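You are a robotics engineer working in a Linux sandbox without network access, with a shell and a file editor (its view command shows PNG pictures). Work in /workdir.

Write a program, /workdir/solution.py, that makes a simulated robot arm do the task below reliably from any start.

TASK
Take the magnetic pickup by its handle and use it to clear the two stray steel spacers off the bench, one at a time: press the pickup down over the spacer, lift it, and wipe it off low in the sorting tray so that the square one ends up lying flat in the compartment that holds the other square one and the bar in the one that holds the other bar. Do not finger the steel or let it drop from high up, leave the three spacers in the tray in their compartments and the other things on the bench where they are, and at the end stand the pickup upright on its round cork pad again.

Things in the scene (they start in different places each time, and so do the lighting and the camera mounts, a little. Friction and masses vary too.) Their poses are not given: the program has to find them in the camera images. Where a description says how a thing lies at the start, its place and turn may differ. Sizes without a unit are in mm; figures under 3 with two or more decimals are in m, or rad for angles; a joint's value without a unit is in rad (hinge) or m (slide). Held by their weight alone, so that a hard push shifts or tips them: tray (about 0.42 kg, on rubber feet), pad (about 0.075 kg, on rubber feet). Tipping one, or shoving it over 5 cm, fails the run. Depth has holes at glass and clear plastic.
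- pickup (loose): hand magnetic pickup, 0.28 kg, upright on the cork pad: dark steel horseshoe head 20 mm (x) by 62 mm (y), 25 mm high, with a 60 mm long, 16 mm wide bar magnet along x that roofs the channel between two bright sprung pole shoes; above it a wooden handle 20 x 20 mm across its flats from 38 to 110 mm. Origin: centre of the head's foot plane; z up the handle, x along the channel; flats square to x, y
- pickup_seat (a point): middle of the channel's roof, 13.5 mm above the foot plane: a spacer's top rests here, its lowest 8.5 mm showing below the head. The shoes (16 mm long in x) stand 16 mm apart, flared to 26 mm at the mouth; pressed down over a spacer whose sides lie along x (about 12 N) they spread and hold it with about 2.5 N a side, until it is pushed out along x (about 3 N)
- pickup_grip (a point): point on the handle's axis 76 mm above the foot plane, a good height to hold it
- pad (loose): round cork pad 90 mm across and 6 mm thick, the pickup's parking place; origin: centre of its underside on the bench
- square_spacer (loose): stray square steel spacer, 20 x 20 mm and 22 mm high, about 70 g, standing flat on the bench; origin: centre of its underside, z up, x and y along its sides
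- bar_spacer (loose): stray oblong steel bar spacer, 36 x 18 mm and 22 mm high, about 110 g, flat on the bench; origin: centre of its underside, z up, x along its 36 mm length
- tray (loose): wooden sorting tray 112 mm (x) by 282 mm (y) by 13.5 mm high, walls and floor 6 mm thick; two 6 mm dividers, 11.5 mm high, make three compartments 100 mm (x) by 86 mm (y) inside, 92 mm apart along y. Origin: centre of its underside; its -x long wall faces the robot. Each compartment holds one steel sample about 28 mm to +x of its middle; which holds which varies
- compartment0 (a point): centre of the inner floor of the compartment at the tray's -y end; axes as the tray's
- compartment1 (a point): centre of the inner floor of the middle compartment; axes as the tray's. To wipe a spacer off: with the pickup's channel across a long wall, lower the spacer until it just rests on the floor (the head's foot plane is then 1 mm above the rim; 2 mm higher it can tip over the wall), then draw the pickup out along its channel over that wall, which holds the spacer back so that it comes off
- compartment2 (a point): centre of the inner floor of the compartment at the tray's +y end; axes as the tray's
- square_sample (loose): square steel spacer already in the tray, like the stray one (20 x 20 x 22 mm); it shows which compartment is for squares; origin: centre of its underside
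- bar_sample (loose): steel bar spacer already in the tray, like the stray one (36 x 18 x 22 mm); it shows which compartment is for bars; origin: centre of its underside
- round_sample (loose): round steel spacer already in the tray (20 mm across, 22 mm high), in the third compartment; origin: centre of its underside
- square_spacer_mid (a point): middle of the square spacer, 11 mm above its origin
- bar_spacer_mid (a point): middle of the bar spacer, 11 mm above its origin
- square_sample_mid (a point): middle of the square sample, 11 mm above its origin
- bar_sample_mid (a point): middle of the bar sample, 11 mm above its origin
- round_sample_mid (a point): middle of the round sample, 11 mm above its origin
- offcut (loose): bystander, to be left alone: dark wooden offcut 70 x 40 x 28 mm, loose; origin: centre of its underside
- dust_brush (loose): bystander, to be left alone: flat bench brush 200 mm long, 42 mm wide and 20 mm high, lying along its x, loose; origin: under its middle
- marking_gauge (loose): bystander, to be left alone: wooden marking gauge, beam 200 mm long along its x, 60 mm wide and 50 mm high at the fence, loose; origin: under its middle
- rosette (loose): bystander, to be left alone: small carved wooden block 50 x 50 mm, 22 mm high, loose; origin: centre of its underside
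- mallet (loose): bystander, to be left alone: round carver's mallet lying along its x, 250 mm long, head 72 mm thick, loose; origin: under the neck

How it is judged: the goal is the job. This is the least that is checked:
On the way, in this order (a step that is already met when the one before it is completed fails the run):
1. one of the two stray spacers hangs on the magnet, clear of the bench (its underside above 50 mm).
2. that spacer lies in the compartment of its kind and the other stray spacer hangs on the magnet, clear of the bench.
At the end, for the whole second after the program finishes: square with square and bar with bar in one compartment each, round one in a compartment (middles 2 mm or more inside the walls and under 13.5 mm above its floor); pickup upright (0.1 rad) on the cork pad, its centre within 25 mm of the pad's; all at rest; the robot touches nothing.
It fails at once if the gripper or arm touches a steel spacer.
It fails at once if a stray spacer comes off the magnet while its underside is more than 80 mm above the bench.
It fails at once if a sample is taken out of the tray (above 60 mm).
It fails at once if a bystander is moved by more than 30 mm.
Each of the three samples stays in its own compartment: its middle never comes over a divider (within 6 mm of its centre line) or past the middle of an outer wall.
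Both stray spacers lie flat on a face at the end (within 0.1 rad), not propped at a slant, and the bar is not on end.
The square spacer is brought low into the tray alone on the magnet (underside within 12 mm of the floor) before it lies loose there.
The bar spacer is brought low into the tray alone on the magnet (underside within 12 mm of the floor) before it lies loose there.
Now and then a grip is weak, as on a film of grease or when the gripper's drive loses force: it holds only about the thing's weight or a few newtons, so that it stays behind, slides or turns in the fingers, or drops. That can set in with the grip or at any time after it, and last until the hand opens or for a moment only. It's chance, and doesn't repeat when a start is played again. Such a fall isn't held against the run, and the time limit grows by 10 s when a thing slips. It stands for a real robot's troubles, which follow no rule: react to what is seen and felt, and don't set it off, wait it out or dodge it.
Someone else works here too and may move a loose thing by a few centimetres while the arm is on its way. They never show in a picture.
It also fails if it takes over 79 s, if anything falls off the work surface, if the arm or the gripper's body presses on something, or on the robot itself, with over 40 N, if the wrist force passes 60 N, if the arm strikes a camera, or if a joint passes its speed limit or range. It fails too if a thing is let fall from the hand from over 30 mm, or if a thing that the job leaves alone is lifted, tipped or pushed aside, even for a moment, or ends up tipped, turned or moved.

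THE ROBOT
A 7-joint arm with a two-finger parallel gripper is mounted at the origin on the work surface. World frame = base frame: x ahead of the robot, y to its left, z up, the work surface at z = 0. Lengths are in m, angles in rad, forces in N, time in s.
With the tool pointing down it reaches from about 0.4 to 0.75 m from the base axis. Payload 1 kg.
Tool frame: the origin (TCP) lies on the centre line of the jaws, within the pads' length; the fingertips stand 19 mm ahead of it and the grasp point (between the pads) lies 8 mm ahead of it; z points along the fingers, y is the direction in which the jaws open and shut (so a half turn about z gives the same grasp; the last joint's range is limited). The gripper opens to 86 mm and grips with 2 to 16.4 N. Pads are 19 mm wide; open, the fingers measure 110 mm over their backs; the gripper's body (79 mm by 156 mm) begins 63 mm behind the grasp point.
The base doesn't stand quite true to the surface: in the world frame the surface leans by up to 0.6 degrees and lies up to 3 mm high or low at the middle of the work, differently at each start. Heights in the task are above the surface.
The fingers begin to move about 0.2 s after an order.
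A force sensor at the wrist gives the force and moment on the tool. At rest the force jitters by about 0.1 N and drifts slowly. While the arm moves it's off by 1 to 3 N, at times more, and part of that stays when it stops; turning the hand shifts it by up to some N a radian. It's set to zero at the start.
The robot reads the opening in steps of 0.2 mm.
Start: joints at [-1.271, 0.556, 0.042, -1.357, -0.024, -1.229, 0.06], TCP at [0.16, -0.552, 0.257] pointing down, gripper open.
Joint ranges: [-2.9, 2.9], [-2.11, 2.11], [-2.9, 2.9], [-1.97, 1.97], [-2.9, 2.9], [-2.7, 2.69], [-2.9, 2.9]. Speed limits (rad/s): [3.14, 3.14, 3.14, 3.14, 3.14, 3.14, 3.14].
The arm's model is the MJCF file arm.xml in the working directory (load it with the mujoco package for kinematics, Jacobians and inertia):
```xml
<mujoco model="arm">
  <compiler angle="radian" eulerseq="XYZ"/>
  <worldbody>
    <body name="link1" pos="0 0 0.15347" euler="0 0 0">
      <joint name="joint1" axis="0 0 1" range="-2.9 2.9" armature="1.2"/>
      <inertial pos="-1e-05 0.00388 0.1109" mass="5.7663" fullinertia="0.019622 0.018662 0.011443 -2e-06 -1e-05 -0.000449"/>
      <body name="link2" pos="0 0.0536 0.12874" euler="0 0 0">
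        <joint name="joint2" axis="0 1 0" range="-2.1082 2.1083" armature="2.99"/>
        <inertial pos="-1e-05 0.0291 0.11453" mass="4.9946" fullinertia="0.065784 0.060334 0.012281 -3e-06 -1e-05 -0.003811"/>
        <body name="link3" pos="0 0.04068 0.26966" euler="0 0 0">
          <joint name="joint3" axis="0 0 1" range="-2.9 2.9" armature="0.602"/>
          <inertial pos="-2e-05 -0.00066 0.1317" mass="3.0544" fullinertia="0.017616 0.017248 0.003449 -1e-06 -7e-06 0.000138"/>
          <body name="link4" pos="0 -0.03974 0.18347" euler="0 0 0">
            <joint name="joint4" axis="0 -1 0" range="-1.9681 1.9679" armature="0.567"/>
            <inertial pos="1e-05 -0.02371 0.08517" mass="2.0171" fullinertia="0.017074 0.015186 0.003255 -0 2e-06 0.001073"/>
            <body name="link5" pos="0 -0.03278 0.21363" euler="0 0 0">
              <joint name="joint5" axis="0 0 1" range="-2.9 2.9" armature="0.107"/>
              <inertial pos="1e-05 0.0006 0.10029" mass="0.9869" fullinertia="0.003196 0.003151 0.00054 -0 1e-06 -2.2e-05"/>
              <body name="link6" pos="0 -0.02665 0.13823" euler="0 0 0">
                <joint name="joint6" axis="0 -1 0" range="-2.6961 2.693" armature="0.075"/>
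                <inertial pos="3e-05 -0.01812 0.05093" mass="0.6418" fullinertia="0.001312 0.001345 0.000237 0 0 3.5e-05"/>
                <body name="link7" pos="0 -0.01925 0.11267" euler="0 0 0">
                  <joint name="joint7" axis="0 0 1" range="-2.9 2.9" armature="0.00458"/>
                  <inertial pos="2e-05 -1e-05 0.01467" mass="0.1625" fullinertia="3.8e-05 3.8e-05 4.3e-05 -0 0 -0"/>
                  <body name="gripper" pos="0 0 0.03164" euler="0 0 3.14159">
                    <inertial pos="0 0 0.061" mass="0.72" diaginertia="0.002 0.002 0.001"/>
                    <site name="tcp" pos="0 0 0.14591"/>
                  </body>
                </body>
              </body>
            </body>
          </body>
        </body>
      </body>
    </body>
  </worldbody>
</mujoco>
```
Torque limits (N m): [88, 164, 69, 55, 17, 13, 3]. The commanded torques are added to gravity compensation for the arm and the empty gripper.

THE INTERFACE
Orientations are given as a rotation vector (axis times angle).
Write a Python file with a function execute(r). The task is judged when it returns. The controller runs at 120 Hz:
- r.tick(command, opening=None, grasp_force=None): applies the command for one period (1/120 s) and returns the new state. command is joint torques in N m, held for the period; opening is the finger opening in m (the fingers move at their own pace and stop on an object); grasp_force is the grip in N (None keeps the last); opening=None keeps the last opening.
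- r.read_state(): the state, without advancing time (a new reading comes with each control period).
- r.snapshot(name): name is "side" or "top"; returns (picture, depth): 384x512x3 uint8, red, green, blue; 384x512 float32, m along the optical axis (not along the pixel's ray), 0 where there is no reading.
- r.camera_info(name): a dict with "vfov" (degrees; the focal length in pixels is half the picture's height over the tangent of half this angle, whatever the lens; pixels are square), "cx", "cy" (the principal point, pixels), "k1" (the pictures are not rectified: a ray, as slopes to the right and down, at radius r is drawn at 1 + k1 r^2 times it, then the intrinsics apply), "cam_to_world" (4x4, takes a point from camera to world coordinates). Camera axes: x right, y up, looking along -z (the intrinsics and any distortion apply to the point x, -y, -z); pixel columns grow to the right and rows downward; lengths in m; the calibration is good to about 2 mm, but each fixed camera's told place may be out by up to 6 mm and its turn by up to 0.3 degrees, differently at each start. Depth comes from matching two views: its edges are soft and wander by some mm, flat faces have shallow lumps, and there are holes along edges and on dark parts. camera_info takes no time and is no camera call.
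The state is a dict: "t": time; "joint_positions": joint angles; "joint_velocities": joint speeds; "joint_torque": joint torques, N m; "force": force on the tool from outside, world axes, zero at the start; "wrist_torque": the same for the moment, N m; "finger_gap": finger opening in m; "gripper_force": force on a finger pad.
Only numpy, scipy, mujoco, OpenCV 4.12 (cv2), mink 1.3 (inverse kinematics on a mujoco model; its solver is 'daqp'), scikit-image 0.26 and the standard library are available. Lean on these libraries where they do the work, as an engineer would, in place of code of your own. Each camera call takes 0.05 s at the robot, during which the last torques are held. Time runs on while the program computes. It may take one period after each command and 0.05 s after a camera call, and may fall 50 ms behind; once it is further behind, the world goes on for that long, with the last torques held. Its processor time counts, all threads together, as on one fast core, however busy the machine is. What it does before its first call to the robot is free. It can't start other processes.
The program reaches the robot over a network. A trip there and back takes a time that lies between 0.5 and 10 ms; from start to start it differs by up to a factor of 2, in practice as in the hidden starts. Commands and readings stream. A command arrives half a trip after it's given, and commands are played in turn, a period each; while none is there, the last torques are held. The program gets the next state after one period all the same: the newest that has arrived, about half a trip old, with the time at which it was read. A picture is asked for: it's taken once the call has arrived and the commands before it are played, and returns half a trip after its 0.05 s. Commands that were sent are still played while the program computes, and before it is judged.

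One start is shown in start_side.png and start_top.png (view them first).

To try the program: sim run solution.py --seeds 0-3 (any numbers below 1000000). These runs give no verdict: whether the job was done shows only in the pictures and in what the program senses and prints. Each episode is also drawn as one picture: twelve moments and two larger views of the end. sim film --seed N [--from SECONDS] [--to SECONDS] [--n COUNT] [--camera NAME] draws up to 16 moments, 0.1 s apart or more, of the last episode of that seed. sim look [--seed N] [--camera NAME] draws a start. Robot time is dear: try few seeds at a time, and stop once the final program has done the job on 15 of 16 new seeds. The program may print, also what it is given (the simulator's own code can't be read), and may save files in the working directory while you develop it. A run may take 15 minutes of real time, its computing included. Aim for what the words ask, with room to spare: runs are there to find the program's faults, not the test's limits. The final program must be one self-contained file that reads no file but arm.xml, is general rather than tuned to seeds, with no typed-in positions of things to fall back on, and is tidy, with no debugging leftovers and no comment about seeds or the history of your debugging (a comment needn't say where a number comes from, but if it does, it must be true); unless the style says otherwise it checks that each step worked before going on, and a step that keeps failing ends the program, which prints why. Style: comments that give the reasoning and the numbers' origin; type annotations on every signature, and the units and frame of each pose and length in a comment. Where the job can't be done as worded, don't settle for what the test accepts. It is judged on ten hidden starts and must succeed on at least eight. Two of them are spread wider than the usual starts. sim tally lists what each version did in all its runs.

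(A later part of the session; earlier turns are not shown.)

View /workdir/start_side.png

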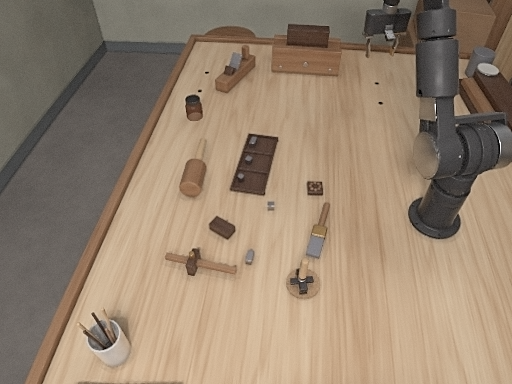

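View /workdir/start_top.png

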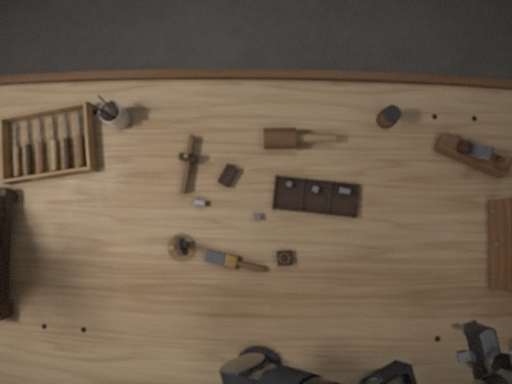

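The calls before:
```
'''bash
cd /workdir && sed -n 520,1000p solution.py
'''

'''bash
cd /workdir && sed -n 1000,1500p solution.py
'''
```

```text
    """Bench-frame pose of the upright pickup, from a guess of the right height tried at `turns` yaws."""
    height = start[2, 3]
    patch = Patch(view, ([rod(0.066, 0, 0.030, 8)], start), 1, [(SHAPES["pickup"], start)],
                  ground=PAD_TOP if apart(start[:3, 3], pad[:3, 3]) < 0.04 else 0.0)

    def misfit(x: Array) -> Array:
        return patch.misfit((SHAPES["pickup"], pose([x[0], x[1], height], x[2])), shadow, [(SHAPES["pad"], pad)])
    steps = [0.001, 0.001, 0.04]
    yaws = yaw_of(start) + np.arange(turns) * np.pi / turns
    x = min((fit(misfit, [*start[:2, 3], yaw], steps, (3,)) for yaw in yaws), key=lambda result: result[1])[0]
    x = fit(misfit, x, steps, (1,))[0]
    return pose([x[0], x[1], height], x[2])


def fit_fallen_pickup(views: Sequence[View], backdrops: Sequence[View], near: Array, shape: list[Prism]) -> Array:
    """Bench-frame pose of the pickup, however it lies near a point, from what wasn't there before."""
    clouds = []
    for view, backdrop in zip(views, backdrops):
        points = view.points()
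        fresh = (points[..., 2] > 0.009) & (points[..., 2] < 0.135) & (apart(points, near) < 0.22)
        fresh &= ~backdrop.valid | (view.depth < backdrop.depth - 0.007)
        labels = ndimage.label(ndimage.binary_opening(fresh))[0]
        largest = labels == np.bincount(labels.ravel(), minlength=2)[1:].argmax() + 1
        clouds.append(points[ndimage.binary_erosion(largest)])  # without the soft rim
    cloud = np.vstack(clouds)
    if len(cloud) < 60:
        raise Lost("the pickup is not to be seen")
    cloud = cloud[::len(cloud) // 250 + 1]
    middle = UP * 0.035  # about where the middle of its visible surface lies

    def nudged(frame: Array, x: Array) -> Array:
        return frame @ pose(middle + x[:3], x[3:]) @ pose(-middle)

    def to_cloud(start: Array) -> tuple[Array, float]:
        def distances(x: Array) -> Array:
            local = apply(np.linalg.inv(nudged(start, x)), cloud)
            return np.min([part.distance(local) for part in shape], axis=0) / 0.002
        x, cost = fit(distances, np.zeros(6), [0.001] * 3 + [0.03] * 3, (4, 1))
        return nudged(start, x), cost
    along = np.linalg.svd(cloud - cloud.mean(0), full_matrices=False)[2][0]
    starts = [pose(cloud.mean(0), Rotation.align_vectors(axis, UP)[0].as_rotvec()) @ pose(-middle, roll)
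              for axis in (along, -along, UP) for roll in np.radians((0, 45, 90, 135))]
    rough = min((to_cloud(start) for start in starts), key=lambda result: result[1])[0]
    # Yoke and magnet are much alike in depth, so the pictures choose between two quarter turns.
    patches = [Patch(view, ([rod(0.066, -0.01, HANDLE_TOP, 8)], rough), 0, backdrop=backdrop)
               for view, backdrop in zip(views, backdrops)]

    def to_pictures(start: Array) -> tuple[Array, float]:
        x, cost = fit(lambda x: np.concatenate([patch.misfit((shape, nudged(start, x))) for patch in patches]),
                      np.zeros(6), [0.001] * 3 + [0.03] * 3, (2,))
        return nudged(start, x), cost
    found = min((to_pictures(rough @ pose(0 * UP, roll)) for roll in (0, np.pi / 2)), key=lambda result: result[1])[0]
    shown, through = np.sum([view.evidence((SHAPES["pickup"], found)) for view in views], axis=0)
    if shown < max(100, 1.5 * through):
        raise Lost("nothing to be seen matches the pickup")
    return found


# ---------------------------------------------------------------- the arm

TICK = 1 / 120  # s
FIRM_GRIP = 16.4  # N, all there is: the press goes through the pads' friction
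JAWS_OPEN = 0.060  # m, 20 mm of room on each side of the handle
# The jaws close along the channel, so that the pads' faces and not their friction take the moment of a
# wipe. The grasp point lies 8 mm ahead of the tool frame's origin.
HAND_IN_TOOL = np.array([[0, 1, 0, 0], [1, 0, 0, 0], [0, 0, -1, GRIP_HEIGHT + 0.008], [0, 0, 0, 1]], float)


def swivel(reach: float) -> float:
    """Joint 3 (rad) for a reach (m). Inside 0.45 m the elbow meets its stop unless it swings out."""
    return -0.75 * (max(0.52 - reach, 0) / 0.13) ** 1.5


def coordinates(hand: Array) -> Array:
    """A pose as reach (m), bearing, height (m), yaw and two components of tilt (rad), about the base."""
    x, y, z = hand[:3, 3]
    tilt, bearing = tilt_of(hand), np.arctan2(y, x)
    centre = bearing - np.pi / 2  # the yaw at which joint 7 is in the middle of its range
    yaw = centre + wrap(yaw_of(pose(UP, -tilt) @ hand) - centre, 2 * np.pi)
    return np.array([np.hypot(x, y), bearing, z, yaw, *tilt[:2]])


def from_coordinates(values: Sequence[float] | Array) -> Array:
    """The inverse of `coordinates`."""
    reach, bearing, z, yaw, *tilt = values
    return pose([reach * np.cos(bearing), reach * np.sin(bearing), z], np.array([*tilt, 0.0])) @ pose(0 * UP, yaw)


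class Arm:
    """Torque servo and paths. All poses are of the hand, in the robot frame."""

    # Tuned on a model of this arm with elastic joints and up to 25 ms of delay; stiffer gains ring.
    STIFFNESS = np.array([720, 1200, 360, 360, 72, 48, 5.0])  # N m/rad
    DAMPING = np.array([40, 80, 19, 18, 3.1, 2.1, 0.12])  # N m s/rad
    # Estimated from the torques that the arm needs to move slowly.
    FRICTION = np.array([4.0, 11, 4.2, 3.4, 1.1, 0.72, 0.24])  # N m
    VISCOSITY = np.array([2.3, 4, 1, 1, 0.5, 0.5, 0.09])  # N m s/rad

    def __init__(self, robot: Any) -> None:
        self.robot = robot
        self.model = mujoco.MjModel.from_xml_path("arm.xml")
        self.model.opt.gravity[:] = 0  # the robot adds its own gravity compensation
        self.model.opt.disableflags |= mujoco.mjtDisableBit.mjDSBL_CONSTRAINT
        self.data = mujoco.MjData(self.model)
        self.solver = mink.Configuration(self.model)
        self.reach_task = mink.FrameTask("tcp", "site", position_cost=1.0, orientation_cost=0.3)
        self.posture_task = mink.PostureTask(self.model, [0, 0, 0.003, 0, 0, 0, 0])
        self.limits = [mink.ConfigurationLimit(self.model, min_distance_from_limits=0.04)]
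        self.state = robot.read_state()
        self.joints = self.state["joint_positions"].copy()  # rad, the servo's set point
        self.estimate, self.estimate_time = self.joints.copy(), self.state["t"]
        self.integral, self.friction = np.zeros(7), self.FRICTION.copy()
        self.opening, self.grip_force = JAWS_OPEN, FIRM_GRIP
        self.holding = False
        self.payload = 0.0  # N
        self.zero = np.zeros(3)  # N, what the force sensor read when last in free air
        self.stiff = False  # see `slide`
        self.forces: deque[Array] = deque([np.zeros(3)], maxlen=24)
        self.grip_forces: deque[float] = deque([0.0], maxlen=4)

    def hand_at(self, joints: Array) -> Array:
        """Forward kinematics."""
        self.data.qpos[:] = joints
        mujoco.mj_kinematics(self.model, self.data)
        tool = pose(self.data.site_xpos[0])
        tool[:3, :3] = self.data.site_xmat[0].reshape(3, 3)
        return tool @ HAND_IN_TOOL

    def hand(self) -> Array:
        """Where the hand is."""
        return self.hand_at(self.state["joint_positions"])

    def force(self, ticks: int = 4) -> Array:
        """Wrist force (N, robot axes) beyond that at the last tare, averaged over the last ticks."""
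        return np.mean(list(self.forces)[-ticks:], axis=0) - self.zero

    def tare(self) -> None:
        """Zero the force, at rest in free air. It shifts with every move, so do this before each contact."""
        self.rest(0.12)
        self.zero = self.zero + self.force(12)

    def weak(self) -> bool:
        """Whether the grip has much less force than was ordered, or the 20 mm handle levers the jaws open."""
        return self.holding and (max(self.grip_forces) < 0.6 * self.grip_force or self.state["finger_gap"] > 0.0235)

    def _solve(self, hands: Iterable[Array]) -> Array:
        """Joint angles (rad) along a run of poses, from the set point on."""
        self.solver.update(self.joints)
        path = [self.joints]
        for hand in hands:
            self.reach_task.set_target(mink.SE3.from_matrix(hand @ np.linalg.inv(HAND_IN_TOOL)))
            self.posture_task.set_target(np.eye(7)[2] * swivel(np.hypot(*hand[:2, 3])))
            for _ in range(4):
                step = mink.solve_ik(self.solver, [self.reach_task, self.posture_task], 1.0, "daqp",
                                     damping=2e-5, limits=self.limits)
                self.solver.integrate_inplace(step, 1.0)
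            if np.linalg.norm(self.reach_task.compute_error(self.solver) * [1, 1, 1, 0.2, 0.2, 0.2]) > 0.003:
                raise Retry(f"the place {hand[:3, 3].round(3)} is out of the arm's reach")
            path.append(self.solver.q.copy())
        return np.array(path)

    def _send(self, torque: Array) -> None:
        """One tick, with what it takes to bear the load on the hand added to `torque` (N m)."""
        load = -UP * self.payload
        if self.stiff:
            borne = 0.8 * self.force(6)  # less than all of it, to stay stable
            load += [borne[0], borne[1], max(borne[2], 3.0)]
        origin = self.hand()[:3, 3]
        mujoco.mj_comPos(self.model, self.data)
        jacobian = np.zeros((3, 7))
        mujoco.mj_jac(self.model, self.data, jacobian, None, origin, self.model.body("gripper").id)
        self.state = self.robot.tick(torque - load @ jacobian, self.opening, self.grip_force)
        self.forces.append(self.state["force"])
        self.grip_forces.append(self.state["gripper_force"])

    def _servo(self, joints: Array, speeds: Array, speeds_ahead: Array, accelerations: Array) -> None:
        """One tick of tracking (rad, s). `speeds_ahead` are those wanted when this command takes effect."""
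        measured, motor_speeds = self.state["joint_positions"], self.state["joint_velocities"]
        # Angles are read at the links and speeds at the motors, with a spring between. Blending the two
        # keeps the links' ringing out of the loop.
        if self.state["t"] - self.estimate_time > 3 * TICK:
            self.estimate = measured.copy()
        self.estimate_time = self.state["t"]
        self.estimate += motor_speeds * TICK
        self.estimate += 0.3 * (measured - self.estimate)
        error = joints - self.estimate
        # Friction is the main load, so push against it whichever way a joint ought to go, and harder
        # while the joint sticks. Its size is learnt from the lag at speeds above those used in contact.
        direction = np.clip((speeds_ahead + 7 * error) / 0.005, -1, 1)
        sticking = np.exp(-(motor_speeds / 0.01) ** 2)
        if np.abs(speeds[:6]).max() > 0.15:
            learnt = 2.0 * self.STIFFNESS * error * np.sign(speeds) * (np.abs(speeds) > 0.02) * (1 - sticking)
            self.friction = np.clip(self.friction + learnt * TICK, 0.6 * self.FRICTION, 1.5 * self.FRICTION)
        self.integral = np.clip(self.integral + 2.5 * self.STIFFNESS * error * TICK,
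                                -0.5 * self.FRICTION, 0.5 * self.FRICTION)
        self.data.qpos[:], self.data.qvel[:], self.data.qacc[:] = joints, speeds, accelerations
        mujoco.mj_inverse(self.model, self.data)
        self.joints = joints
        self._send(self.data.qfrc_inverse + self.VISCOSITY * speeds + self.STIFFNESS * error + self.integral
                   + self.DAMPING * (speeds - motor_speeds) + self.friction * (0.85 + 0.25 * sticking) * direction)

    def _check_grip(self) -> None:
        """Stop and raise if the jaws have closed to well under the handle's 20 mm."""
        if self.holding and self.state["finger_gap"] < 0.014:
            self.holding, self.payload, mishap = False, 0.0, Dropped(self.hand())
            self._brake()
            self.rest(TICK)
            raise mishap

    def _brake(self) -> None:
        """Come to a stop from the present speed, at no more than 4 rad/s^2."""
        speeds = self.state["joint_velocities"].copy()
        ticks = int(np.abs(speeds).max() / 4 / TICK) + 1
        self.joints = self.state["joint_positions"].copy()
        for left in np.linspace(1, 0, ticks + 1)[1:]:
            self._servo(self.joints + speeds * left * TICK, speeds * left, speeds * left, -speeds / ticks / TICK)

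    def rest(self, seconds: float) -> None:
        """Wait with the servo off. Joint friction holds the arm, also while the program looks or thinks."""
        self.integral[:], self.stiff = 0, False
        for _ in range(max(1, round(seconds / TICK))):
            self._send(-self.DAMPING * self.state["joint_velocities"] / 2)
            self._check_grip()

    def _follow(self, path: Callable[[float], Array], duration: float, stop: Callable[[], bool]) -> bool:
        """Track poses given over time (s); True if `stop` ended it early."""
        times = np.linspace(0, duration, max(6, int(duration / 0.06)))
        knots = self._solve(path(t) for t in times[1:])
        times *= max(1, np.abs(np.diff(knots, axis=0)).max() / times[1] / 2.2)  # 70 % of the speed limit
        spline = interpolate.CubicSpline(times, knots, bc_type="clamped")
        now = np.append(np.arange(0, times[-1], TICK), times[-1])
        ahead = np.minimum(now + 2 * TICK, times[-1])  # a command takes about two ticks to act
        accelerations = spline(ahead, 2) * (ahead < times[-1])[:, None]
        for sample in zip(spline(now), spline(now, 1), spline(ahead, 1), accelerations):
            self._servo(*sample)
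            self._check_grip()
            if stop():
                self._brake()
                return True
        return False

    def _settle(self, tolerance: float) -> None:
        """Servo until the hand stays within `tolerance` (m) of the set point, for 0.5 s at most."""
        goal, still, calm = self.hand_at(self.joints)[:3, 3], np.zeros(7), 0
        for _ in range(60):
            self._servo(self.joints, still, still, still)
            self._check_grip()
            near = np.linalg.norm(self.hand()[:3, 3] - goal) < tolerance
            calm = calm + 1 if near and np.abs(self.state["joint_velocities"]).max() < 0.03 else 0
            if calm == 8:
                break
        self.rest(TICK)

    def move(self, hands: Sequence[Array], tolerance: float = 0.002, mind_grip: bool = True) -> None:
        """Go through poses in free air, in arcs about the base and with the corners slightly rounded."""
        corners = np.array([coordinates(hand) for hand in (self.hand_at(self.joints), *hands)])
        legs = np.diff(corners, axis=0)
        lengths = np.linalg.norm(np.c_[legs[:, 0], legs[:, 1] * corners[1:, 0], legs[:, 2]], axis=1)
        # A minimum-jerk leg peaks at 1.875 L/T in speed and at 5.77 L/T^2 in acceleration.
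        speed, acceleration = (0.45, 0.9) if self.holding else (0.8, 1.2)
        spans = np.max([1.875 * lengths / speed, np.sqrt(5.77 * lengths / acceleration),
                        1.875 * np.abs(legs[:, 3] - legs[:, 1]) / 2.0, np.full(len(legs), 0.35)], axis=0)
        starts = np.r_[0, np.cumsum(spans[:-1] - 0.2)]
        before = self.force()

        def path(t: float) -> Array:
            s = np.clip((t - starts) / spans, 0, 1)
            return from_coordinates(corners[0] + (10 * s ** 3 - 15 * s ** 4 + 6 * s ** 5) @ legs)

        def trouble() -> bool:
            push = self.force() - before  # reads up to 5 N in fast moves with nothing in the way
            return push[2] > 9 or np.hypot(*push[:2]) > 12 or (mind_grip and self.weak())
        if self._follow(path, starts[-1] + spans[-1], trouble):
            self.rest(TICK)
            raise Slipped("the grip lost its force") if self.weak() else Retry("the hand met something on its way")
        self._settle(tolerance)

    def slide(self, shift: Array, speed: float, stop: Callable[[], bool], stiff: bool = False) -> bool:
        """Go straight by `shift` (m) at a steady speed (m/s); True if `stop` ended it early.

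        The wrist gives by about 1 mm per N. With `stiff` the servo bears the measured force, so that it
        gives less, and leans down with 3 N or more, so that what it holds stays on its support.
        """
        self.stiff = stiff
        start, cruise, ramp = self.hand_at(self.joints), np.linalg.norm(shift) / speed, 0.12

        def ramped(t: float) -> float:
            return float(np.clip(t, 0, ramp) ** 2 / (2 * ramp) + max(t - ramp, 0))
        stopped = self._follow(lambda t: pose(shift * (ramped(t) - ramped(t - cruise)) / cruise) @ start,
                               cruise + ramp, stop)
        self.rest(TICK)
        return stopped

    def touch_down(self, distance: float, speed: float) -> bool:
        """Go down by at most `distance` (m) until what is held rests on something; whether it does."""
        self.tare()
        lowest = self.hand()[2, 3] - distance

        def touching() -> bool:
            return self.force()[2] > 2.2  # less than the pickup's weight, so a weak grip feels it too
        while (left := self.hand()[2, 3] - lowest) > 0.001 and self.slide(-UP * left, speed, touching):
            self.rest(0.08)
            height = self.hand()[2, 3]
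            # A true contact builds up a steady force on a second, slow try; a jolt in the sensor doesn't.
            if self.slide(-UP * 0.004, 0.005, lambda: self.force(10)[2] > 2.4) and height - self.hand()[2, 3] < 0.0015:
                return True
        return False

    def set_jaws(self, opening: float, force: float = FIRM_GRIP) -> float:
        """Order an opening (m) and a force (N), wait until the fingers stop and return their gap (m)."""
        self.opening, self.grip_force = opening, force
        self.rest(0.3)  # they start 0.2 s after the order
        for _ in range(30):
            gap = self.state["finger_gap"]
            self.rest(0.06)
            if abs(self.state["finger_gap"] - gap) < 0.0003:
                break
        return self.state["finger_gap"]

    def pinch(self, force: float) -> float:
        """Close the jaws slowly on the 20 mm handle with a force (N), and return their gap (m)."""
        self.grip_force = force
        for self.opening in np.arange(min(self.opening, 0.044), 0.018, -0.04 * TICK):  # 40 mm/s
            self.rest(TICK)
        return self.set_jaws(0.0, force)

    def let_go(self) -> None:
        """Open the jaws."""
        self.holding, self.payload = False, 0.0
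        self.set_jaws(JAWS_OPEN)


# ---------------------------------------------------------------- the scene

HEAD = np.array([0, 0, 0.020])  # m, pickup frame: the point that pictures of its head place best
FINGERS = [box(0.046, 0.021, GRIP_HEIGHT - 0.012, GRIP_HEIGHT + 0.063)]  # closed on the handle; hand frame
TALLEST = 0.085  # m; the mallet, at 72 mm, is the tallest thing in the way, so anything above is the robot


def in_tray(tray: Array, points: Array, margin: float = 0.0) -> Array:
    """Which bench-frame points (..., 3) lie over the tray (a pose), grown by `margin` (m)."""
    return (np.abs(apply(np.linalg.inv(tray), points)[..., :2]) < SHAPES["tray"][0].halves[:2] + margin).all(-1)


def compartment_of(tray: Array, point: Array) -> int:
    """The compartment (-1, 0 or 1 along the tray's y) that a bench-frame point is over."""
    return int(np.clip(round(apply(np.linalg.inv(tray), point)[1] / PITCH), -1, 1))


class HandEye:
    """Kalman filter for how the robot frame sits in the bench frame, and the pickup in the hand.

    State: the robot frame's shift (3, m) and turn (3, rad), and the pickup's shift in the hand (3, m).
    """

    def __init__(self, robot_frame: Array) -> None:
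        self.robot_frame = robot_frame  # robot to bench
        self.grip = np.eye(4)  # pickup to hand
        # About half the most that the cameras' told poses can be out by.
        self.covariance = np.diag([0.003] * 3 + [0.002, 0.002, 0.003] + [0.0] * 3) ** 2

    def pickup(self, hand: Array) -> Array:
        """The held pickup's bench-frame pose for a robot-frame hand pose."""
        return self.robot_frame @ hand @ self.grip

    def hand(self, pickup: Array) -> Array:
        """The robot-frame hand pose that puts the held pickup at a bench-frame pose."""
        return np.linalg.inv(self.robot_frame) @ pickup @ np.linalg.inv(self.grip)

    def new_grip(self) -> None:
        """Forget where the pickup sat in the hand, except that the jaws centre it along x."""
        self.grip = np.eye(4)
        self.covariance[6:], self.covariance[:, 6:] = 0, 0
        self.covariance[6:, 6:] = np.diag([0.0007, 0.02, 0.02]) ** 2

    def observe(self, hand: Array, head: Array, axes: Array, noise: Sequence[float], gate: float = np.inf) -> bool:
        """Take in the head's bench-frame place (m), known to `noise` (m) along the rows of `axes`.

        False, and no update, if it is more than `gate` standard deviations from what was expected.
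        """
        pickup = self.pickup(hand)
        expected = apply(pickup, HEAD)
        slopes = axes @ np.hstack([np.eye(3), np.cross(np.eye(3), expected - WORK_MIDDLE).T, pickup[:3, :3]])
        # Lens and arm errors differ from place to place, and the handle may creep along the pads.
        self.covariance += np.diag([0.0004] * 3 + [0.0] * 5 + [0.0005]) ** 2
        spread = slopes @ self.covariance @ slopes.T + np.diag(noise) ** 2
        surprise = axes @ (head - expected)
        if surprise @ np.linalg.solve(spread, surprise) > gate ** 2:
            return False
        gain = self.covariance @ slopes.T @ np.linalg.inv(spread)
        change = gain @ surprise
        self.covariance -= gain @ slopes @ self.covariance
        self.robot_frame = pose(WORK_MIDDLE + change[:3], change[3:6]) @ pose(-WORK_MIDDLE) @ self.robot_frame
        self.grip = self.grip @ pose(change[6:])
        return True

    def observe_height(self, hand: Array, height: float, noise: float = 0.0006) -> None:
        """Take in the foot plane's height (m) above the bench, known from a contact."""
        # The bench's height is predicted to about 1 mm; any more is the handle having shifted in the pads.
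        self.covariance[8, 8] += max(abs(height - self.pickup(hand)[2, 3]) - 0.001, 0) ** 2
        self.observe(hand, HEAD + UP * height, UP[None], [noise])


class Scene:
    """What the cameras have shown. All poses and points are in the bench frame."""

    def __init__(self, arm: Arm) -> None:
        """Survey the bench while the arm is still out of the way."""
        self.arm = arm
        # The blurs (pixels) are about those with which renderings match the pictures best.
        self.cameras = {name: Camera(name, arm.robot.camera_info(name), blur)
                        for name, blur in (("top", 0.9), ("side", 0.4))}
        top, side = self.look("top", 4), self.look("side", 4)
        levellings = [view.levelling() for view in (top, side)]
        for view, levelling in zip((top, side), levellings):
            view.camera.frame = levelling @ view.camera.frame
        self.shadow = top.shadow_direction()
        handles = handle_blobs(top, WORK_MIDDLE)
        if not handles:
            raise Retry("the pickup's handle is not to be seen")
        handle = handles[0].middle
        self.pad = match_flat(top, "pad", [0.0], handle)
        self.pickup = fit_standing_pickup(top, pose([*handle[:2], PAD_TOP]), self.shadow, self.pad, 4)
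        self.tray = find_tray(top, self.shadow)
        steel = [blob for blob in steel_blobs(top) if apart(blob.middle, handle) > 0.04]
        samples = sorted((blob for blob in steel if in_tray(self.tray, blob.middle)), key=lambda blob: blob.length)
        self.samples = apply(np.linalg.inv(self.tray), np.reshape([blob.middle for blob in samples], (-1, 3)))
        self.places = self._tell_samples(top, side)
        self.strays = self._tell_strays(top, [blob for blob in steel if not in_tray(self.tray, blob.middle)])
        # Each camera gives one estimate of where the robot frame lies; their mean is the best guess.
        levellings[0] = self._register(side) @ levellings[0]
        self.robot_frame = pose(np.mean([frame[:3, 3] for frame in levellings], axis=0),
                                Rotation.from_matrix([frame[:3, :3] for frame in levellings]).mean().as_rotvec())
        self.first_side = side
        self.memory = {view.camera.name: view.blank() for view in (top, side)}
        for view in (top, side):
            self.remember(view, self.pickup)

    def _tell_samples(self, top: View, side: View) -> dict[str, int]:
        """Each kind's compartment. The longest sample is the bar; on the other two both cameras vote."""
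        places = [compartment_of(np.eye(4), sample) for sample in self.samples]
        if len(places) != 3:
            raise Retry(f"the tray shows {len(places)} samples, not 3")
        if len(set(places)) < 3:
            print("Two samples share a compartment; each spacer still goes to where its sample lies.")
        squareness = np.zeros(2)
        for view, tray in ((top, self.tray), (side, find_tray(side, self.shadow, self.tray))):
            for index, near in enumerate(apply(tray, self.samples[:2])):
                squareness[index] += (fit_spacer(view, "round", near, self.shadow, tray)[1]
                                      - fit_spacer(view, "square", near, self.shadow, tray)[1])
        return {"square": places[squareness.argmax()], "bar": places[2]}

    def _tell_strays(self, top: View, found: Sequence[Blob]) -> dict[str, Array]:
        """Poses of the two stray spacers, by kind."""
        found = [blob for blob in found if self._stands_alone(top, blob.middle)]
        if len(found) < 2:
            raise Retry(f"{len(found)} stray spacers are to be seen, not 2")
        fits = [{kind: fit_spacer(top, kind, blob.middle, self.shadow) for kind in LENGTH} for blob in found]
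        square, bar = min(itertools.permutations(fits, 2), key=lambda two: two[0]["square"][1] + two[1]["bar"][1])
        return {"square": square["square"][0], "bar": bar["bar"][0]}

    @staticmethod
    def _stands_alone(view: View, place: Array) -> bool:
        """Whether a spot has mostly bench around it, as a spacer has and a bump on the grey brush hasn't."""
        shown, through = view.evidence(([rod(0.056, 0, 0.020, 8)], pose([*place[:2], 0])))
        return shown < through

    def _register(self, side: View) -> Array:
        """Shift the top camera, and all it found, to agree with the side camera, which does the fine work."""
        handles = handle_blobs(side, self.pickup[:3, 3])
        start = pose([*handles[0].middle[:2], PAD_TOP], yaw_of(self.pickup)) if handles else self.pickup
        pickup = fit_standing_pickup(side, start, self.shadow, self.pad, 2)
        shifts = [(pickup - self.pickup)[:3, 3]]
        for kind, frame in self.strays.items():
            self.strays[kind] = pose(shifts[0]) @ frame
            if side.shows((SHAPES[kind], self.strays[kind])):  # it may be behind something
                self.strays[kind] = fit_spacer(side, kind, self.strays[kind][:3, 3], self.shadow)[0]
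                shifts.append((self.strays[kind] - frame)[:3, 3])
        shift = pose(np.median(shifts, axis=0))
        self.cameras["top"].frame = shift @ self.cameras["top"].frame
        self.pickup, self.pad, self.tray = pickup, shift @ self.pad, shift @ self.tray
```

```text
        self.pickup, self.pad, self.tray = pickup, shift @ self.pad, shift @ self.tray
        return shift

    def look(self, name: str, count: int) -> View:
        """Take `count` pictures with one camera; the arm must be at rest."""
        shots = [self.arm.robot.snapshot(name) for _ in range(count)]
        self.arm.rest(TICK)
        return View(self.cameras[name], shots)

    def remember(self, view: View, pickup: Array) -> None:
        """Keep what a view shows of the bench, where neither the arm nor the pickup is in the way."""
        hidden = view.valid & (view.points()[..., 2] > TALLEST)
        window, depth = view.camera.render(([rod(0.072, -0.012, HANDLE_TOP, 8)], pickup))
        hidden[window] |= np.isfinite(depth)
        self.memory[view.camera.name].copy_from(view, view.valid & ~ndimage.binary_dilation(hidden, iterations=3))

    def clutter(self, near: Array, radius: float) -> Array:
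        """Points (n, 3) on things within `radius` (m): as seen from above, and from the side if moved."""
        side = self.memory["side"]
        moved = ndimage.binary_opening(side.valid & (side.depth < self.first_side.depth - 0.012))
        points = np.vstack([self.memory["top"].points().reshape(-1, 3), side.points()[moved]])
        points = points[(points[:, 2] > 0.009) & (points[:, 2] < TALLEST)]
        return points[apart(points, near) < radius]

    def free_spot(self, near: Array) -> Array:
        """The nearest point of bare, reachable bench with room for the pickup and the open jaws."""
        spots = np.dstack(np.meshgrid(*(v + np.arange(-25, 26) * 0.01 for v in near[:2]), 0)).reshape(-1, 3)
        room = cKDTree(self.clutter(WORK_MIDDLE, 0.7)[:, :2]).query(spots[:, :2])[0]
        room = np.minimum(room, apart(spots, self.pad[:3, 3]) - 0.045) * ~in_tray(self.tray, spots)
        reachable = np.abs(apart(spots, 0 * UP) - 0.57) < 0.14
        return spots[np.argmax(10 * np.minimum(room, 0.06) - apart(spots, near) + 10 * reachable)]

    def update_tray(self, view: View) -> float:
        """Find the tray anew, take the spacers in it along, and return how far (m) it has moved."""
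        last, self.tray = self.tray, find_tray(view, self.shadow, self.tray)
        for kind, frame in self.strays.items():
            if frame[2, 3] > TRAY_FLOOR / 2:
                self.strays[kind] = self.tray @ np.linalg.inv(last) @ frame
        return float(np.linalg.norm(apply(self.tray - last, SHAPES["tray"][0].corners()), axis=1).max())

    def find_stray(self, view: View, kind: str) -> Array | None:
        """A stray's pose, at its last place or at a new one; None if it lies nowhere in view."""
        last = self.strays[kind]
        still_there = view.shows((SHAPES[kind], last))
        if still_there and in_tray(self.tray, last[:3, 3]):
            return last
        known = [frame[:3, 3] for other, frame in self.strays.items() if other != kind]
        known = np.vstack([*known, apply(self.tray, self.samples)])
        places = [last[:3, 3]] if still_there else []
        for blob in steel_blobs(view):
            shown, through = self.first_side.evidence((SHAPES["square"], pose([*blob.middle[:2], blob.top - 0.020])))
            was_free = through > shown
            if ((was_free or apart(blob.middle, last[:3, 3]) < 0.03)
                    and apart(known, blob.middle).min() > 0.012 and self._stands_alone(view, blob.middle)):
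                places.append(blob.middle)
        for place in sorted(places, key=lambda point: apart(point, last[:3, 3]))[:3]:
            with suppress(Retry):  # a spot too hidden to fit is the soft rim of something taller
                tray = self.tray if in_tray(self.tray, place) else None
                fits = {name: fit_spacer(view, name, place, self.shadow, tray) for name in LENGTH}
                # The other stray may have been moved too, so the shape has to be the right one.
                if min(fits, key=lambda name: fits[name][1]) == kind and view.shows((SHAPES[kind], fits[kind][0])):
                    return fits[kind][0]
        return None


# ---------------------------------------------------------------- the job

CARRY = 0.072  # m, foot plane above the bench: a spacer's underside is then midway between 50 and 80 mm
WEIGHT = {None: 0.28 * 9.81, "square": 0.35 * 9.81, "bar": 0.39 * 9.81}  # N, the pickup with its load
TRIES = 6  # for each part of the job; recovering from one fall can use up two or three


class Job:
    """The steps of the task. Poses are the pickup's, in the bench frame, unless they are named `hand`."""

    def __init__(self, robot: Any) -> None:
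        self.arm = Arm(robot)
        self.arm.rest(TICK)
        self.load: str | None = None  # the spacer that is, or may be, on the magnet
        self.scene: Scene
        self.eye: HandEye

    # Moving and looking

    def held(self) -> Array:
        """Where the pickup is, if it sits in the hand as last seen."""
        return self.eye.pickup(self.arm.hand())

    def facing(self, goal: Array) -> Array:
        """Of a pose and its half turn, which serve alike, the one that the wrist reaches more easily."""
        now = coordinates(self.arm.hand())[3]

        def effort(option: Array) -> float:
            reach, bearing, _, yaw = coordinates(self.eye.hand(option))[:4]
            last_joint = bearing - np.pi / 2 - yaw + 0.8 * swivel(reach)
            return abs(yaw - now) + 0.5 * abs(yaw) + 10 * (abs(last_joint) > 2.55)
        return min((goal, goal @ pose(0 * UP, np.pi)), key=effort)

    def route(self, goal: Array, lowest: float = CARRY) -> list[Array]:
        """Hand poses that rise to `lowest` (m), or clear of all on the way, and cross to above a pose."""
        start = self.eye.pickup(self.arm.hand_at(self.arm.joints))
        way = [from_coordinates(values)[:2, 3] for values in np.linspace(coordinates(start), coordinates(goal), 40)]
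        points = self.scene.clutter(WORK_MIDDLE, 0.7)
        under = points[cKDTree(way).query(points[:, :2])[0] < 0.045, 2]  # the head reaches out 33 mm
        height = max(lowest, under.max(initial=0) + HANGS + 0.010)
        frames = [start, goal] if start[2, 3] < height - 0.006 else [goal]
        return [self.eye.hand(at_height(frame, height)) for frame in frames]

    def hover(self, goal: Array) -> None:
        """Go to carrying height above a pose."""
        self.arm.move(self.route(self.facing(goal)))

    def descend(self, goal: Array, tolerance: float = 0.001) -> None:
        """Go to a pose from straight above it, to within `tolerance` (m)."""
        self.arm.move([*self.route(goal), self.eye.hand(goal)], tolerance)

    def lookout(self, target: Array, distance: float) -> Array:
        """A pose about `distance` (m) from a target, such that the side camera sees both it and the head."""
        camera = self.scene.cameras["side"].frame[:3, 3]
        away = np.arctan2(*(target[:3, 3] - camera)[1::-1])
        # The gripper's body hides the head when the jaws point at the camera; keep them 50 degrees off.
        skew = wrap(yaw_of(target) - away - np.pi / 2, np.pi)
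        yaw = yaw_of(target) - skew + np.clip(skew, -0.7, 0.7)
        points = self.scene.clutter(target[:3, 3], 0.3)

        def drawback(option: Array) -> float:
            head = apply(option, HEAD)
            behind = head + (head - camera) * head[2] / (camera - head)[2]  # best if this is bare bench
            return (apart(points, behind) < 0.055).sum() + 1e6 * max(abs(apart(head, 0 * UP) - 0.575) - 0.165, 0)
        options = [pose([*(target[:2, 3] + distance * stretch * np.array([np.cos(way), np.sin(way)])), CARRY], yaw)
                   for way, stretch in zip(away + np.array([0, 0.7, -0.7, 1.4, -1.4]), (1, 1.3, 1.3, 1.7, 1.7))]
        return min(options, key=drawback)

    def look(self) -> View:
        """Look from the side, check that the pickup still sits right in the hand, and note the bench."""
        self.arm.rest(0.1)
        side, hand = self.scene.look("side", 4), self.arm.hand()
        wiped = self.load is not None and in_tray(self.scene.tray, self.scene.strays[self.load][:3, 3])
        seen, shape = self.eye.pickup(hand), with_load(None if wiped else self.load)
        for _ in range(3):  # again if the head was far off the patch's middle
            patch = Patch(side, ([rod(0.070, -0.010, 0.055, 8)], seen), 3, [(shape, seen)],
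                          backdrop=self.scene.memory["side"], hiders=[(FINGERS, seen @ np.linalg.inv(self.eye.grip))])
            shift = fit(lambda x: patch.misfit((shape, pose(x) @ seen)), np.zeros(3), [0.001] * 3, (5, 2, 1))[0]
            seen = pose(shift) @ seen
            if np.linalg.norm(shift) < 0.005:
                break
        head = apply(seen, HEAD)
        ray = head - side.camera.frame[:3, 3]
        axes = np.array([ray, np.cross(UP, ray), np.cross(ray, np.cross(UP, ray))])
        axes /= np.linalg.norm(axes, axis=1, keepdims=True)
        shown, through = side.evidence((HEAD_PARTS, seen))
        # Bias and noise are those measured for such fits. Soft depth edges blend in the bench behind, so
        # the head reads too far; across the ray, sideways and upward, it is placed much better.
        head -= 0.002 * axes[0]
        if through > shown or not self.eye.observe(hand, head, axes, [0.0035, 0.0007, 0.001], gate=4.2):
            raise Slipped("the pickup has moved in the fingers")
        for view in (side, self.scene.look("top", 1)):
            self.scene.remember(view, self.held())
        return side

    def see_standing(self) -> None:
        """With the hand empty, find the pickup standing at or near its last known pose."""
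        scene, last = self.scene, self.scene.pickup
        self.eye.new_grip()
        self.arm.opening = JAWS_OPEN
        lookout = self.lookout(pose(last[:3, 3], yaw_of(last)), 0.08)
        self.arm.move(self.route(self.facing(lookout), CARRY + 0.010))  # fingertips 20 mm above any handle top
        side = scene.look("side", 3)
        handles = handle_blobs(side, last[:3, 3])
        if not handles or apart(handles[0].middle, last[:3, 3]) > MOVED_AT_MOST:
            raise Lost("the pickup isn't standing where it should")
        moved = apart(handles[0].middle, last[:3, 3]) > 0.008
        if apart(last[:3, 3], scene.pad[:3, 3]) < 0.04:
            scene.pad = match_flat(side, "pad", [0.0], scene.pad[:3, 3])
        place = handles[0].middle
        # It stands on the bench, or 6 mm higher on the pad or in the tray, and perhaps on a spacer too.
        ground = PAD_TOP * bool(in_tray(scene.tray, place) or apart(place, scene.pad[:3, 3]) < 0.04)
        heights = (ground,) if self.load is None else (ground, ground + HANGS)
        start = pose([*place[:2], min(heights, key=lambda z: abs(z + HANDLE_TOP - handles[0].top))], yaw_of(last))
        scene.pickup = fit_standing_pickup(side, start, scene.shadow, scene.pad, 4 if moved else 1)
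        if not side.shows((HEAD_PARTS, scene.pickup)):  # the head is under the handle only if it is upright
            raise Lost("the pickup isn't upright")

    def check_load(self, kind: str) -> None:
        """Lift, and see whether the spacer has stayed behind; if it lies nowhere, it is on the magnet."""
        scene = self.scene
        self.hover(self.lookout(pose(scene.strays[kind][:3, 3], yaw_of(self.held())), 0.045))
        side = self.look()
        if in_tray(scene.tray, scene.strays[kind][:3, 3]):
            scene.update_tray(side)
        found = scene.find_stray(side, kind)
        if found is not None:
            scene.strays[kind], self.load = found, None
        self.arm.payload = WEIGHT[self.load]

    # The steps proper

    def take(self) -> None:
        """Grasp the upright pickup by its handle."""
        self.see_standing()
        goal = self.facing(self.scene.pickup)
        self.descend(goal)
        # The hand may be some mm off, and then the first finger to arrive rocks the pickup up on its edge.
        # So a first pinch only centres it, and it is let settle before it is gripped.
        self.arm.pinch(8.0)
        self.arm.set_jaws(0.024)
        gap = self.arm.pinch(FIRM_GRIP)
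        if not 0.018 < gap < 0.0225:
            self.arm.let_go()
            raise Retry(f"the jaws closed to {gap * 1000:.1f} mm, not on the handle's flats")
        # Closing drew the pickup along the jaws, but left it where it was in the other two directions.
        self.eye.observe(self.arm.hand(), apply(goal, HEAD), goal[:3, 1:3].T, [0.001, 0.0008])
        self.arm.holding, self.arm.payload = True, WEIGHT[self.load]

    def press_pose(self, kind: str) -> Array:
        """The pose that seats a stray, turned so as to leave room to the things around it."""
        spacer = self.scene.strays[kind]
        points = self.scene.clutter(spacer[:3, 3], 0.1)
        points = points[apart(points, spacer[:3, 3]) > LENGTH[kind] / 2 + 0.009]
        options = [self.facing(spacer @ pose(UP * HANGS, turn))
                   for turn in ((0.0, np.pi / 2) if kind == "square" else (0.0,))]
        # Given 15 mm of room, prefer the turn nearer to the one at which the head is looked at.
        return max(options, key=lambda option: min(clearance(HEAD_PARTS, option, points), 0.015)
                   - 0.002 * abs(wrap(yaw_of(option), np.pi)))

    def aim(self, kind: str) -> None:
        """Find a stray afresh from close by, in the same pictures as the pickup's head if it can be."""
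        scene = self.scene
        # If it has been moved it may be under the hand, and if it is behind something only the top
        # camera sees it; so each look is from further off (m).
        for distance, camera in ((0.045, "side"), (0.09, "side"), (0.2, "top")):
            self.hover(self.lookout(self.press_pose(kind), distance))
            view = self.look()
            last = scene.strays[kind]
            found = scene.find_stray(view if camera == "side" else scene.look(camera, 4), kind)
            if found is not None:
                moved = apart(found[:3, 3], last[:3, 3])
                # Yaw is the least sure, and the hand's shadow changes its error, so average two looks.
                turn = wrap(yaw_of(last) - yaw_of(found), np.pi / 2)
                scene.strays[kind] = found @ pose(0 * UP, turn / 2 if moved < 0.002 else 0.0)
                if moved < 0.008 or camera == "top":
                    return
        self.load = kind  # the one place left; the touch on the tray's floor will tell
        raise Retry(f"the {kind} spacer is not to be seen")

    def press(self, kind: str) -> None:
        """Press the pickup down over a stray until it is seated."""
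        arm = self.arm
        self.aim(kind)
        seated = self.press_pose(kind)
        self.descend(pose(UP * (SEAT + 0.005)) @ seated, tolerance=0.0006)
        arm.tare()

        def short() -> float:
            return (self.held() - seated)[2, 3]

        def pushed_back() -> bool:
            # The flares meet the spacer 8 mm before the seat and take 12 N; before that nothing should push.
            return arm.force()[2] > (6.5 if short() > 0.011 else 20.0)
        firm = arm.slide(-UP * (short() + 0.010), 0.018, pushed_back)
        self.load = kind  # until the next look tells
        if not firm:
            # The handle is sliding through the pads. Go on until the palm, 29 mm above it, drives it home.
            arm.slide(-UP * 0.026, 0.025, pushed_back)
        if short() > 0.006:
            if abs(short() - SEAT) < 0.005:  # a shoe's lip has landed on the spacer, which tells the height
                self.eye.observe_height(arm.hand(), seated[2, 3] + SEAT, 0.0015)
        elif short() < -0.006 or arm.weak():
            self.release(seated)
            raise Retry("the grip gave way in the press")
        else:
            self.eye.observe_height(arm.hand(), seated[2, 3])
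            arm.payload = WEIGHT[kind]

    def plan_wipe(self, kind: str) -> tuple[Array, Array, Array]:
        """Where to set the spacer down, the stroke (m) that strips it off, and the spacer's pose then."""
        tray, place = self.scene.tray, self.scene.places[kind]
        points = self.scene.clutter(apply(tray, [0, place * PITCH, 0]), 0.16)
        points = points[~in_tray(tray, points, 0.007) | (points[:, 2] > TRAY_RIM + 0.006)]  # not the tray itself
        gap = 0.006  # m from the wall: twice the error in the tray's place
        stroke = gap + LENGTH[kind] / 2 + 0.008 + 0.007  # the shoes, 8 mm each way, end 7 mm past the spacer
        swept = [box(0.020 + stroke, 0.062, 0, 0.025, stroke / 2), box(0.060 + stroke, 0.016, SEAT, 0.025, stroke / 2),
                 box(LENGTH[kind], 0.020, -HANGS, SEAT)]
        options = []
        # The long wall nearer the robot is best, being furthest from the samples. The others serve when a
        # sample is in the way, and a divider only as a last resort, as it is 2 mm lower.
        for quarter, handicap in ((2, 0.0), (0, 0.002), (1, 0.003 if place == 1 else 0.008),
                                  (3, 0.003 if place == -1 else 0.008)):
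            ahead, beside = np.roll(COMPARTMENT, quarter) / 2
            for aside in np.linspace(-1, 1, 15) * (beside - 0.010 - gap):
                down = (tray @ pose([0, place * PITCH, TRAY_FLOOR + HANGS], quarter * np.pi / 2)
                        @ pose([ahead - gap - LENGTH[kind] / 2, aside, 0]))
                reach = apart(apply(down, [[0, 0, 0], [stroke, 0, 0]]), 0 * UP)
                room = min(clearance(swept, down, points), 0.014)  # more than this is no better
                too_far = max(np.abs(reach - 0.575).max() - 0.19, 0)
                options.append((room - handicap - 0.08 * abs(aside) - 10 * too_far, down))
        best = max(options, key=lambda option: option[0])[1]
        return self.facing(best), best[:3, 0] * stroke, best @ pose([gap, 0, -HANGS])

    def wipe(self, kind: str) -> None:
        """Lower the spacer into its compartment and draw the pickup off it over a wall."""
        scene, arm = self.scene, self.arm
        for _ in range(2):
            self.hover(self.plan_wipe(kind)[0])
            if scene.update_tray(self.look()) < 0.010:
                break
            self.hover(self.lookout(self.held(), 0.14))  # it has been moved: see what the hand was hiding
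            self.look()
        down, stroke, left = self.plan_wipe(kind)
        self.descend(pose(UP * 0.009) @ down)
        touched = arm.touch_down(0.015, 0.012)
        short = (self.held() - down)[2, 3]
        if not touched:
            raise Retry(f"the {kind} spacer didn't meet the tray's floor")
        if abs(short) > 0.0045:  # the rim would be 7.5 mm early
            self.check_load(kind)
            raise Slipped(f"the {kind} spacer met something {short * 1000:.0f} mm above the tray's floor")
        self.eye.observe_height(arm.hand(), down[2, 3])
        scene.strays[kind] = left
        stroke = stroke @ self.eye.robot_frame[:3, :3]
        way = stroke / np.linalg.norm(stroke)
        # The wall tries to tip the spacer, and only the channel's roof, held stiffly, keeps it flat.
        arm.slide(stroke, 0.016, arm.weak, stiff=True)
        if -arm.force(8) @ way > 3.5:  # it still drags more than the shoes' 3 N, so the head has lagged behind
            arm.slide(way * 0.010, 0.015, lambda: arm.weak() or -arm.force() @ way < 2.0, stiff=True)
        if arm.weak():
            self.release(at_height(self.held(), down[2, 3]))
            raise Retry("the grip lost its force in the wipe")
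        arm.payload = WEIGHT[None]

    def is_sorted(self, kind: str) -> bool:
        """Whether a stray was last seen lying in its compartment."""
        place, tray = self.scene.strays[kind][:3, 3], self.scene.tray
        return self.load is None and bool(in_tray(tray, place)) and compartment_of(tray, place) == self.scene.places[kind]

    def clear(self, kind: str) -> None:
        """Bring a stray into its compartment, going on from wherever an earlier try ended."""
        if not self.arm.holding:
            self.take()
        if self.load is not None:
            self.check_load(kind)
        if self.is_sorted(kind):
            return
        if self.load is None:
            self.press(kind)
            self.check_load(kind)
            if self.load is None:
                raise Retry(f"the {kind} spacer didn't come up with the magnet")
        self.wipe(kind)
        self.check_load(kind)
        if not self.is_sorted(kind):
            raise Retry(f"the {kind} spacer didn't stay in its compartment")

    def park(self) -> None:
        """Stand the pickup on the pad, let go, draw back and see that it stands."""
        scene = self.scene
        if not self.arm.holding:
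            self.take()
        self.hover(self.lookout(pose(scene.pad[:3, 3], yaw_of(self.held())), 0.08))
        scene.pad = match_flat(self.look(), "pad", [0.0], scene.pad[:3, 3])
        goal = self.facing(pose([*scene.pad[:2, 3], PAD_TOP], yaw_of(self.held())))
        self.descend(pose(UP * 0.009) @ goal)
        if not self.arm.touch_down(0.03, 0.015):
            raise Retry("the pickup didn't meet the pad")
        self.release(goal)
        self.see_standing()
        if apart(scene.pickup[:3, 3], scene.pad[:3, 3]) > 0.016:  # 25 mm allowed, less the error in seeing it
            raise Retry("the pickup stands off the pad's centre")

    # Recovery

    def release(self, standing: Array) -> None:
        """Let go of the pickup, which rests at this pose."""
        self.scene.pickup = standing
        self.arm.let_go()

    def set_down(self, here: bool) -> None:
        """Stand the pickup straight below or on bare bench nearby and let go, so as to grip it afresh."""
        goal = self.held()
        if not here:
            goal = self.facing(pose(self.scene.free_spot(goal[:3, 3]), yaw_of(goal)))
            self.arm.move(self.route(goal, CARRY + 0.012), mind_grip=False)  # it may hang lower than it did
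        if not self.arm.touch_down(self.held()[2, 3] + 0.035, 0.035):
            raise GiveUp("the pickup met nothing to stand on")
        self.release(at_height(goal, HANGS))

    def search(self) -> None:
        """Swing the arm out of both cameras' way, find the pickup, and stand it up if it has fallen over."""
        scene, arm = self.scene, self.arm
        near = scene.pickup[:3, 3]
        _, bearing, height, yaw = coordinates(arm.hand())[:4]
        aside = max(np.arctan2(near[1], near[0]) - 0.7, -1.3)  # rad; away from the side camera
        arm.move([at_height(arm.hand(), max(height + 0.01, 0.11)),
                  from_coordinates([0.55, aside, 0.16, yaw + aside - bearing, 0, 0])])
        arm.let_go()  # opening ends a weak grip
        self.eye.new_grip()
        views = [scene.look(name, 3) for name in scene.memory]
        found = fit_fallen_pickup(views, list(scene.memory.values()), near, with_load(self.load))
        scene.pickup = found
        if np.linalg.norm(tilt_of(found)) > 0.15:
            self.stand_up(found)

    def stand_up(self, fallen: Array) -> None:
        """Right a leaning or lying pickup: pinch its handle lightly and lead it up in an arc.

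        The hand stays vertical. The handle pivots between the pads while the head rolls on the bench.
        """
        arm, tilt = self.arm, tilt_of(fallen)
        points = self.scene.clutter(fallen[:3, 3], 0.2)
        fingers = [box(0.072, 0.022, GRIP_HEIGHT - 0.011, GRIP_HEIGHT + 0.063)]  # open by 44 mm

        def pinch_pose(along: float) -> Array:
            x, y, z = apply(fallen, UP * along)
            # The fingertips, 11 mm beyond the grasp point, must stay off the bench.
            return pose([x, y, max(z, 0.015) - GRIP_HEIGHT], np.arctan2(tilt[1], tilt[0]))
        along = max((0.085, 0.095, 0.072, 0.060), key=lambda at: min(clearance(fingers, pinch_pose(at), points), 0.006))
        arm.opening = 0.044
        self.descend(self.facing(pinch_pose(along)))
        gap = arm.pinch(3.0)  # enough for the weight, yet little friction against pivoting
        if not 0.017 < gap < 0.030:
            arm.set_jaws(0.044)
            raise Lost(f"the jaws closed to {gap * 1000:.1f} mm, not on the fallen pickup's handle")
        arm.holding = True
        shape = with_load(self.load)
        corners = np.vstack([part.corners() for part in HEAD_PARTS + shape[len(SHAPES["pickup"]):]])
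        frame, chords = fallen, int(np.linalg.norm(tilt) / 0.3) + 1
        for _ in range(chords):
            before = apply(frame, UP * along)
            for _ in range(10):  # roll about whichever corner is lowest
                pivot = min(apply(frame, corners), key=lambda corner: corner[2])
                frame = pose(pivot, -tilt / chords / 10) @ pose(-pivot) @ frame
            arm.slide(apply(frame, UP * along) - before, 0.07, lambda: False)
        arm.set_jaws(0.0)
        self.eye.grip, arm.payload = pose(UP * (GRIP_HEIGHT - along)), WEIGHT[self.load]
        self.set_down(here=apart(self.scene.free_spot(frame[:3, 3]), frame[:3, 3]) < 0.025)

    def attempt(self, name: str, step: Callable[[], None]) -> None:
        """Do a step, and after each mishap put things right and try again."""
        trouble: Retry | None = None
        for _ in range(TRIES):
            try:
                if isinstance(trouble, Slipped):
                    self.set_down(here=self.held()[2, 3] < 0.02)  # so low, it is over a place it can stand on
                elif isinstance(trouble, Lost):
                    self.search()
                return step()
            except Retry as mishap:
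                print(f"{self.arm.state['t']:.1f} s, {name}: {mishap}")
                if isinstance(mishap, Dropped):
                    self.scene.pickup = self.eye.pickup(mishap.hand)
                trouble = mishap
        raise GiveUp(f"{name} failed {TRIES} times, the last because {trouble}")

    def survey(self) -> None:
        """Find everything."""
        self.scene = Scene(self.arm)
        self.eye = HandEye(self.scene.robot_frame)

    def run(self) -> None:
        """The whole task, starting with the stray that is nearer to the pickup."""
        self.attempt("the survey", self.survey)
        strays, start = self.scene.strays, self.scene.pickup[:3, 3]
        for kind in sorted(strays, key=lambda name: apart(strays[name][:3, 3], start)):
            self.attempt(f"clearing the {kind} spacer", lambda: self.clear(kind))
        self.attempt("parking the pickup", self.park)


def execute(r: Any) -> None:
    """Do the task on robot `r`."""
    job = Job(r)
    try:
        job.run()
        print("Done: both spacers are in their compartments and the pickup stands on its pad.")
    except GiveUp as reason:
        print(f"Stopped: {reason}.")
    job.arm.rest(TICK)
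```

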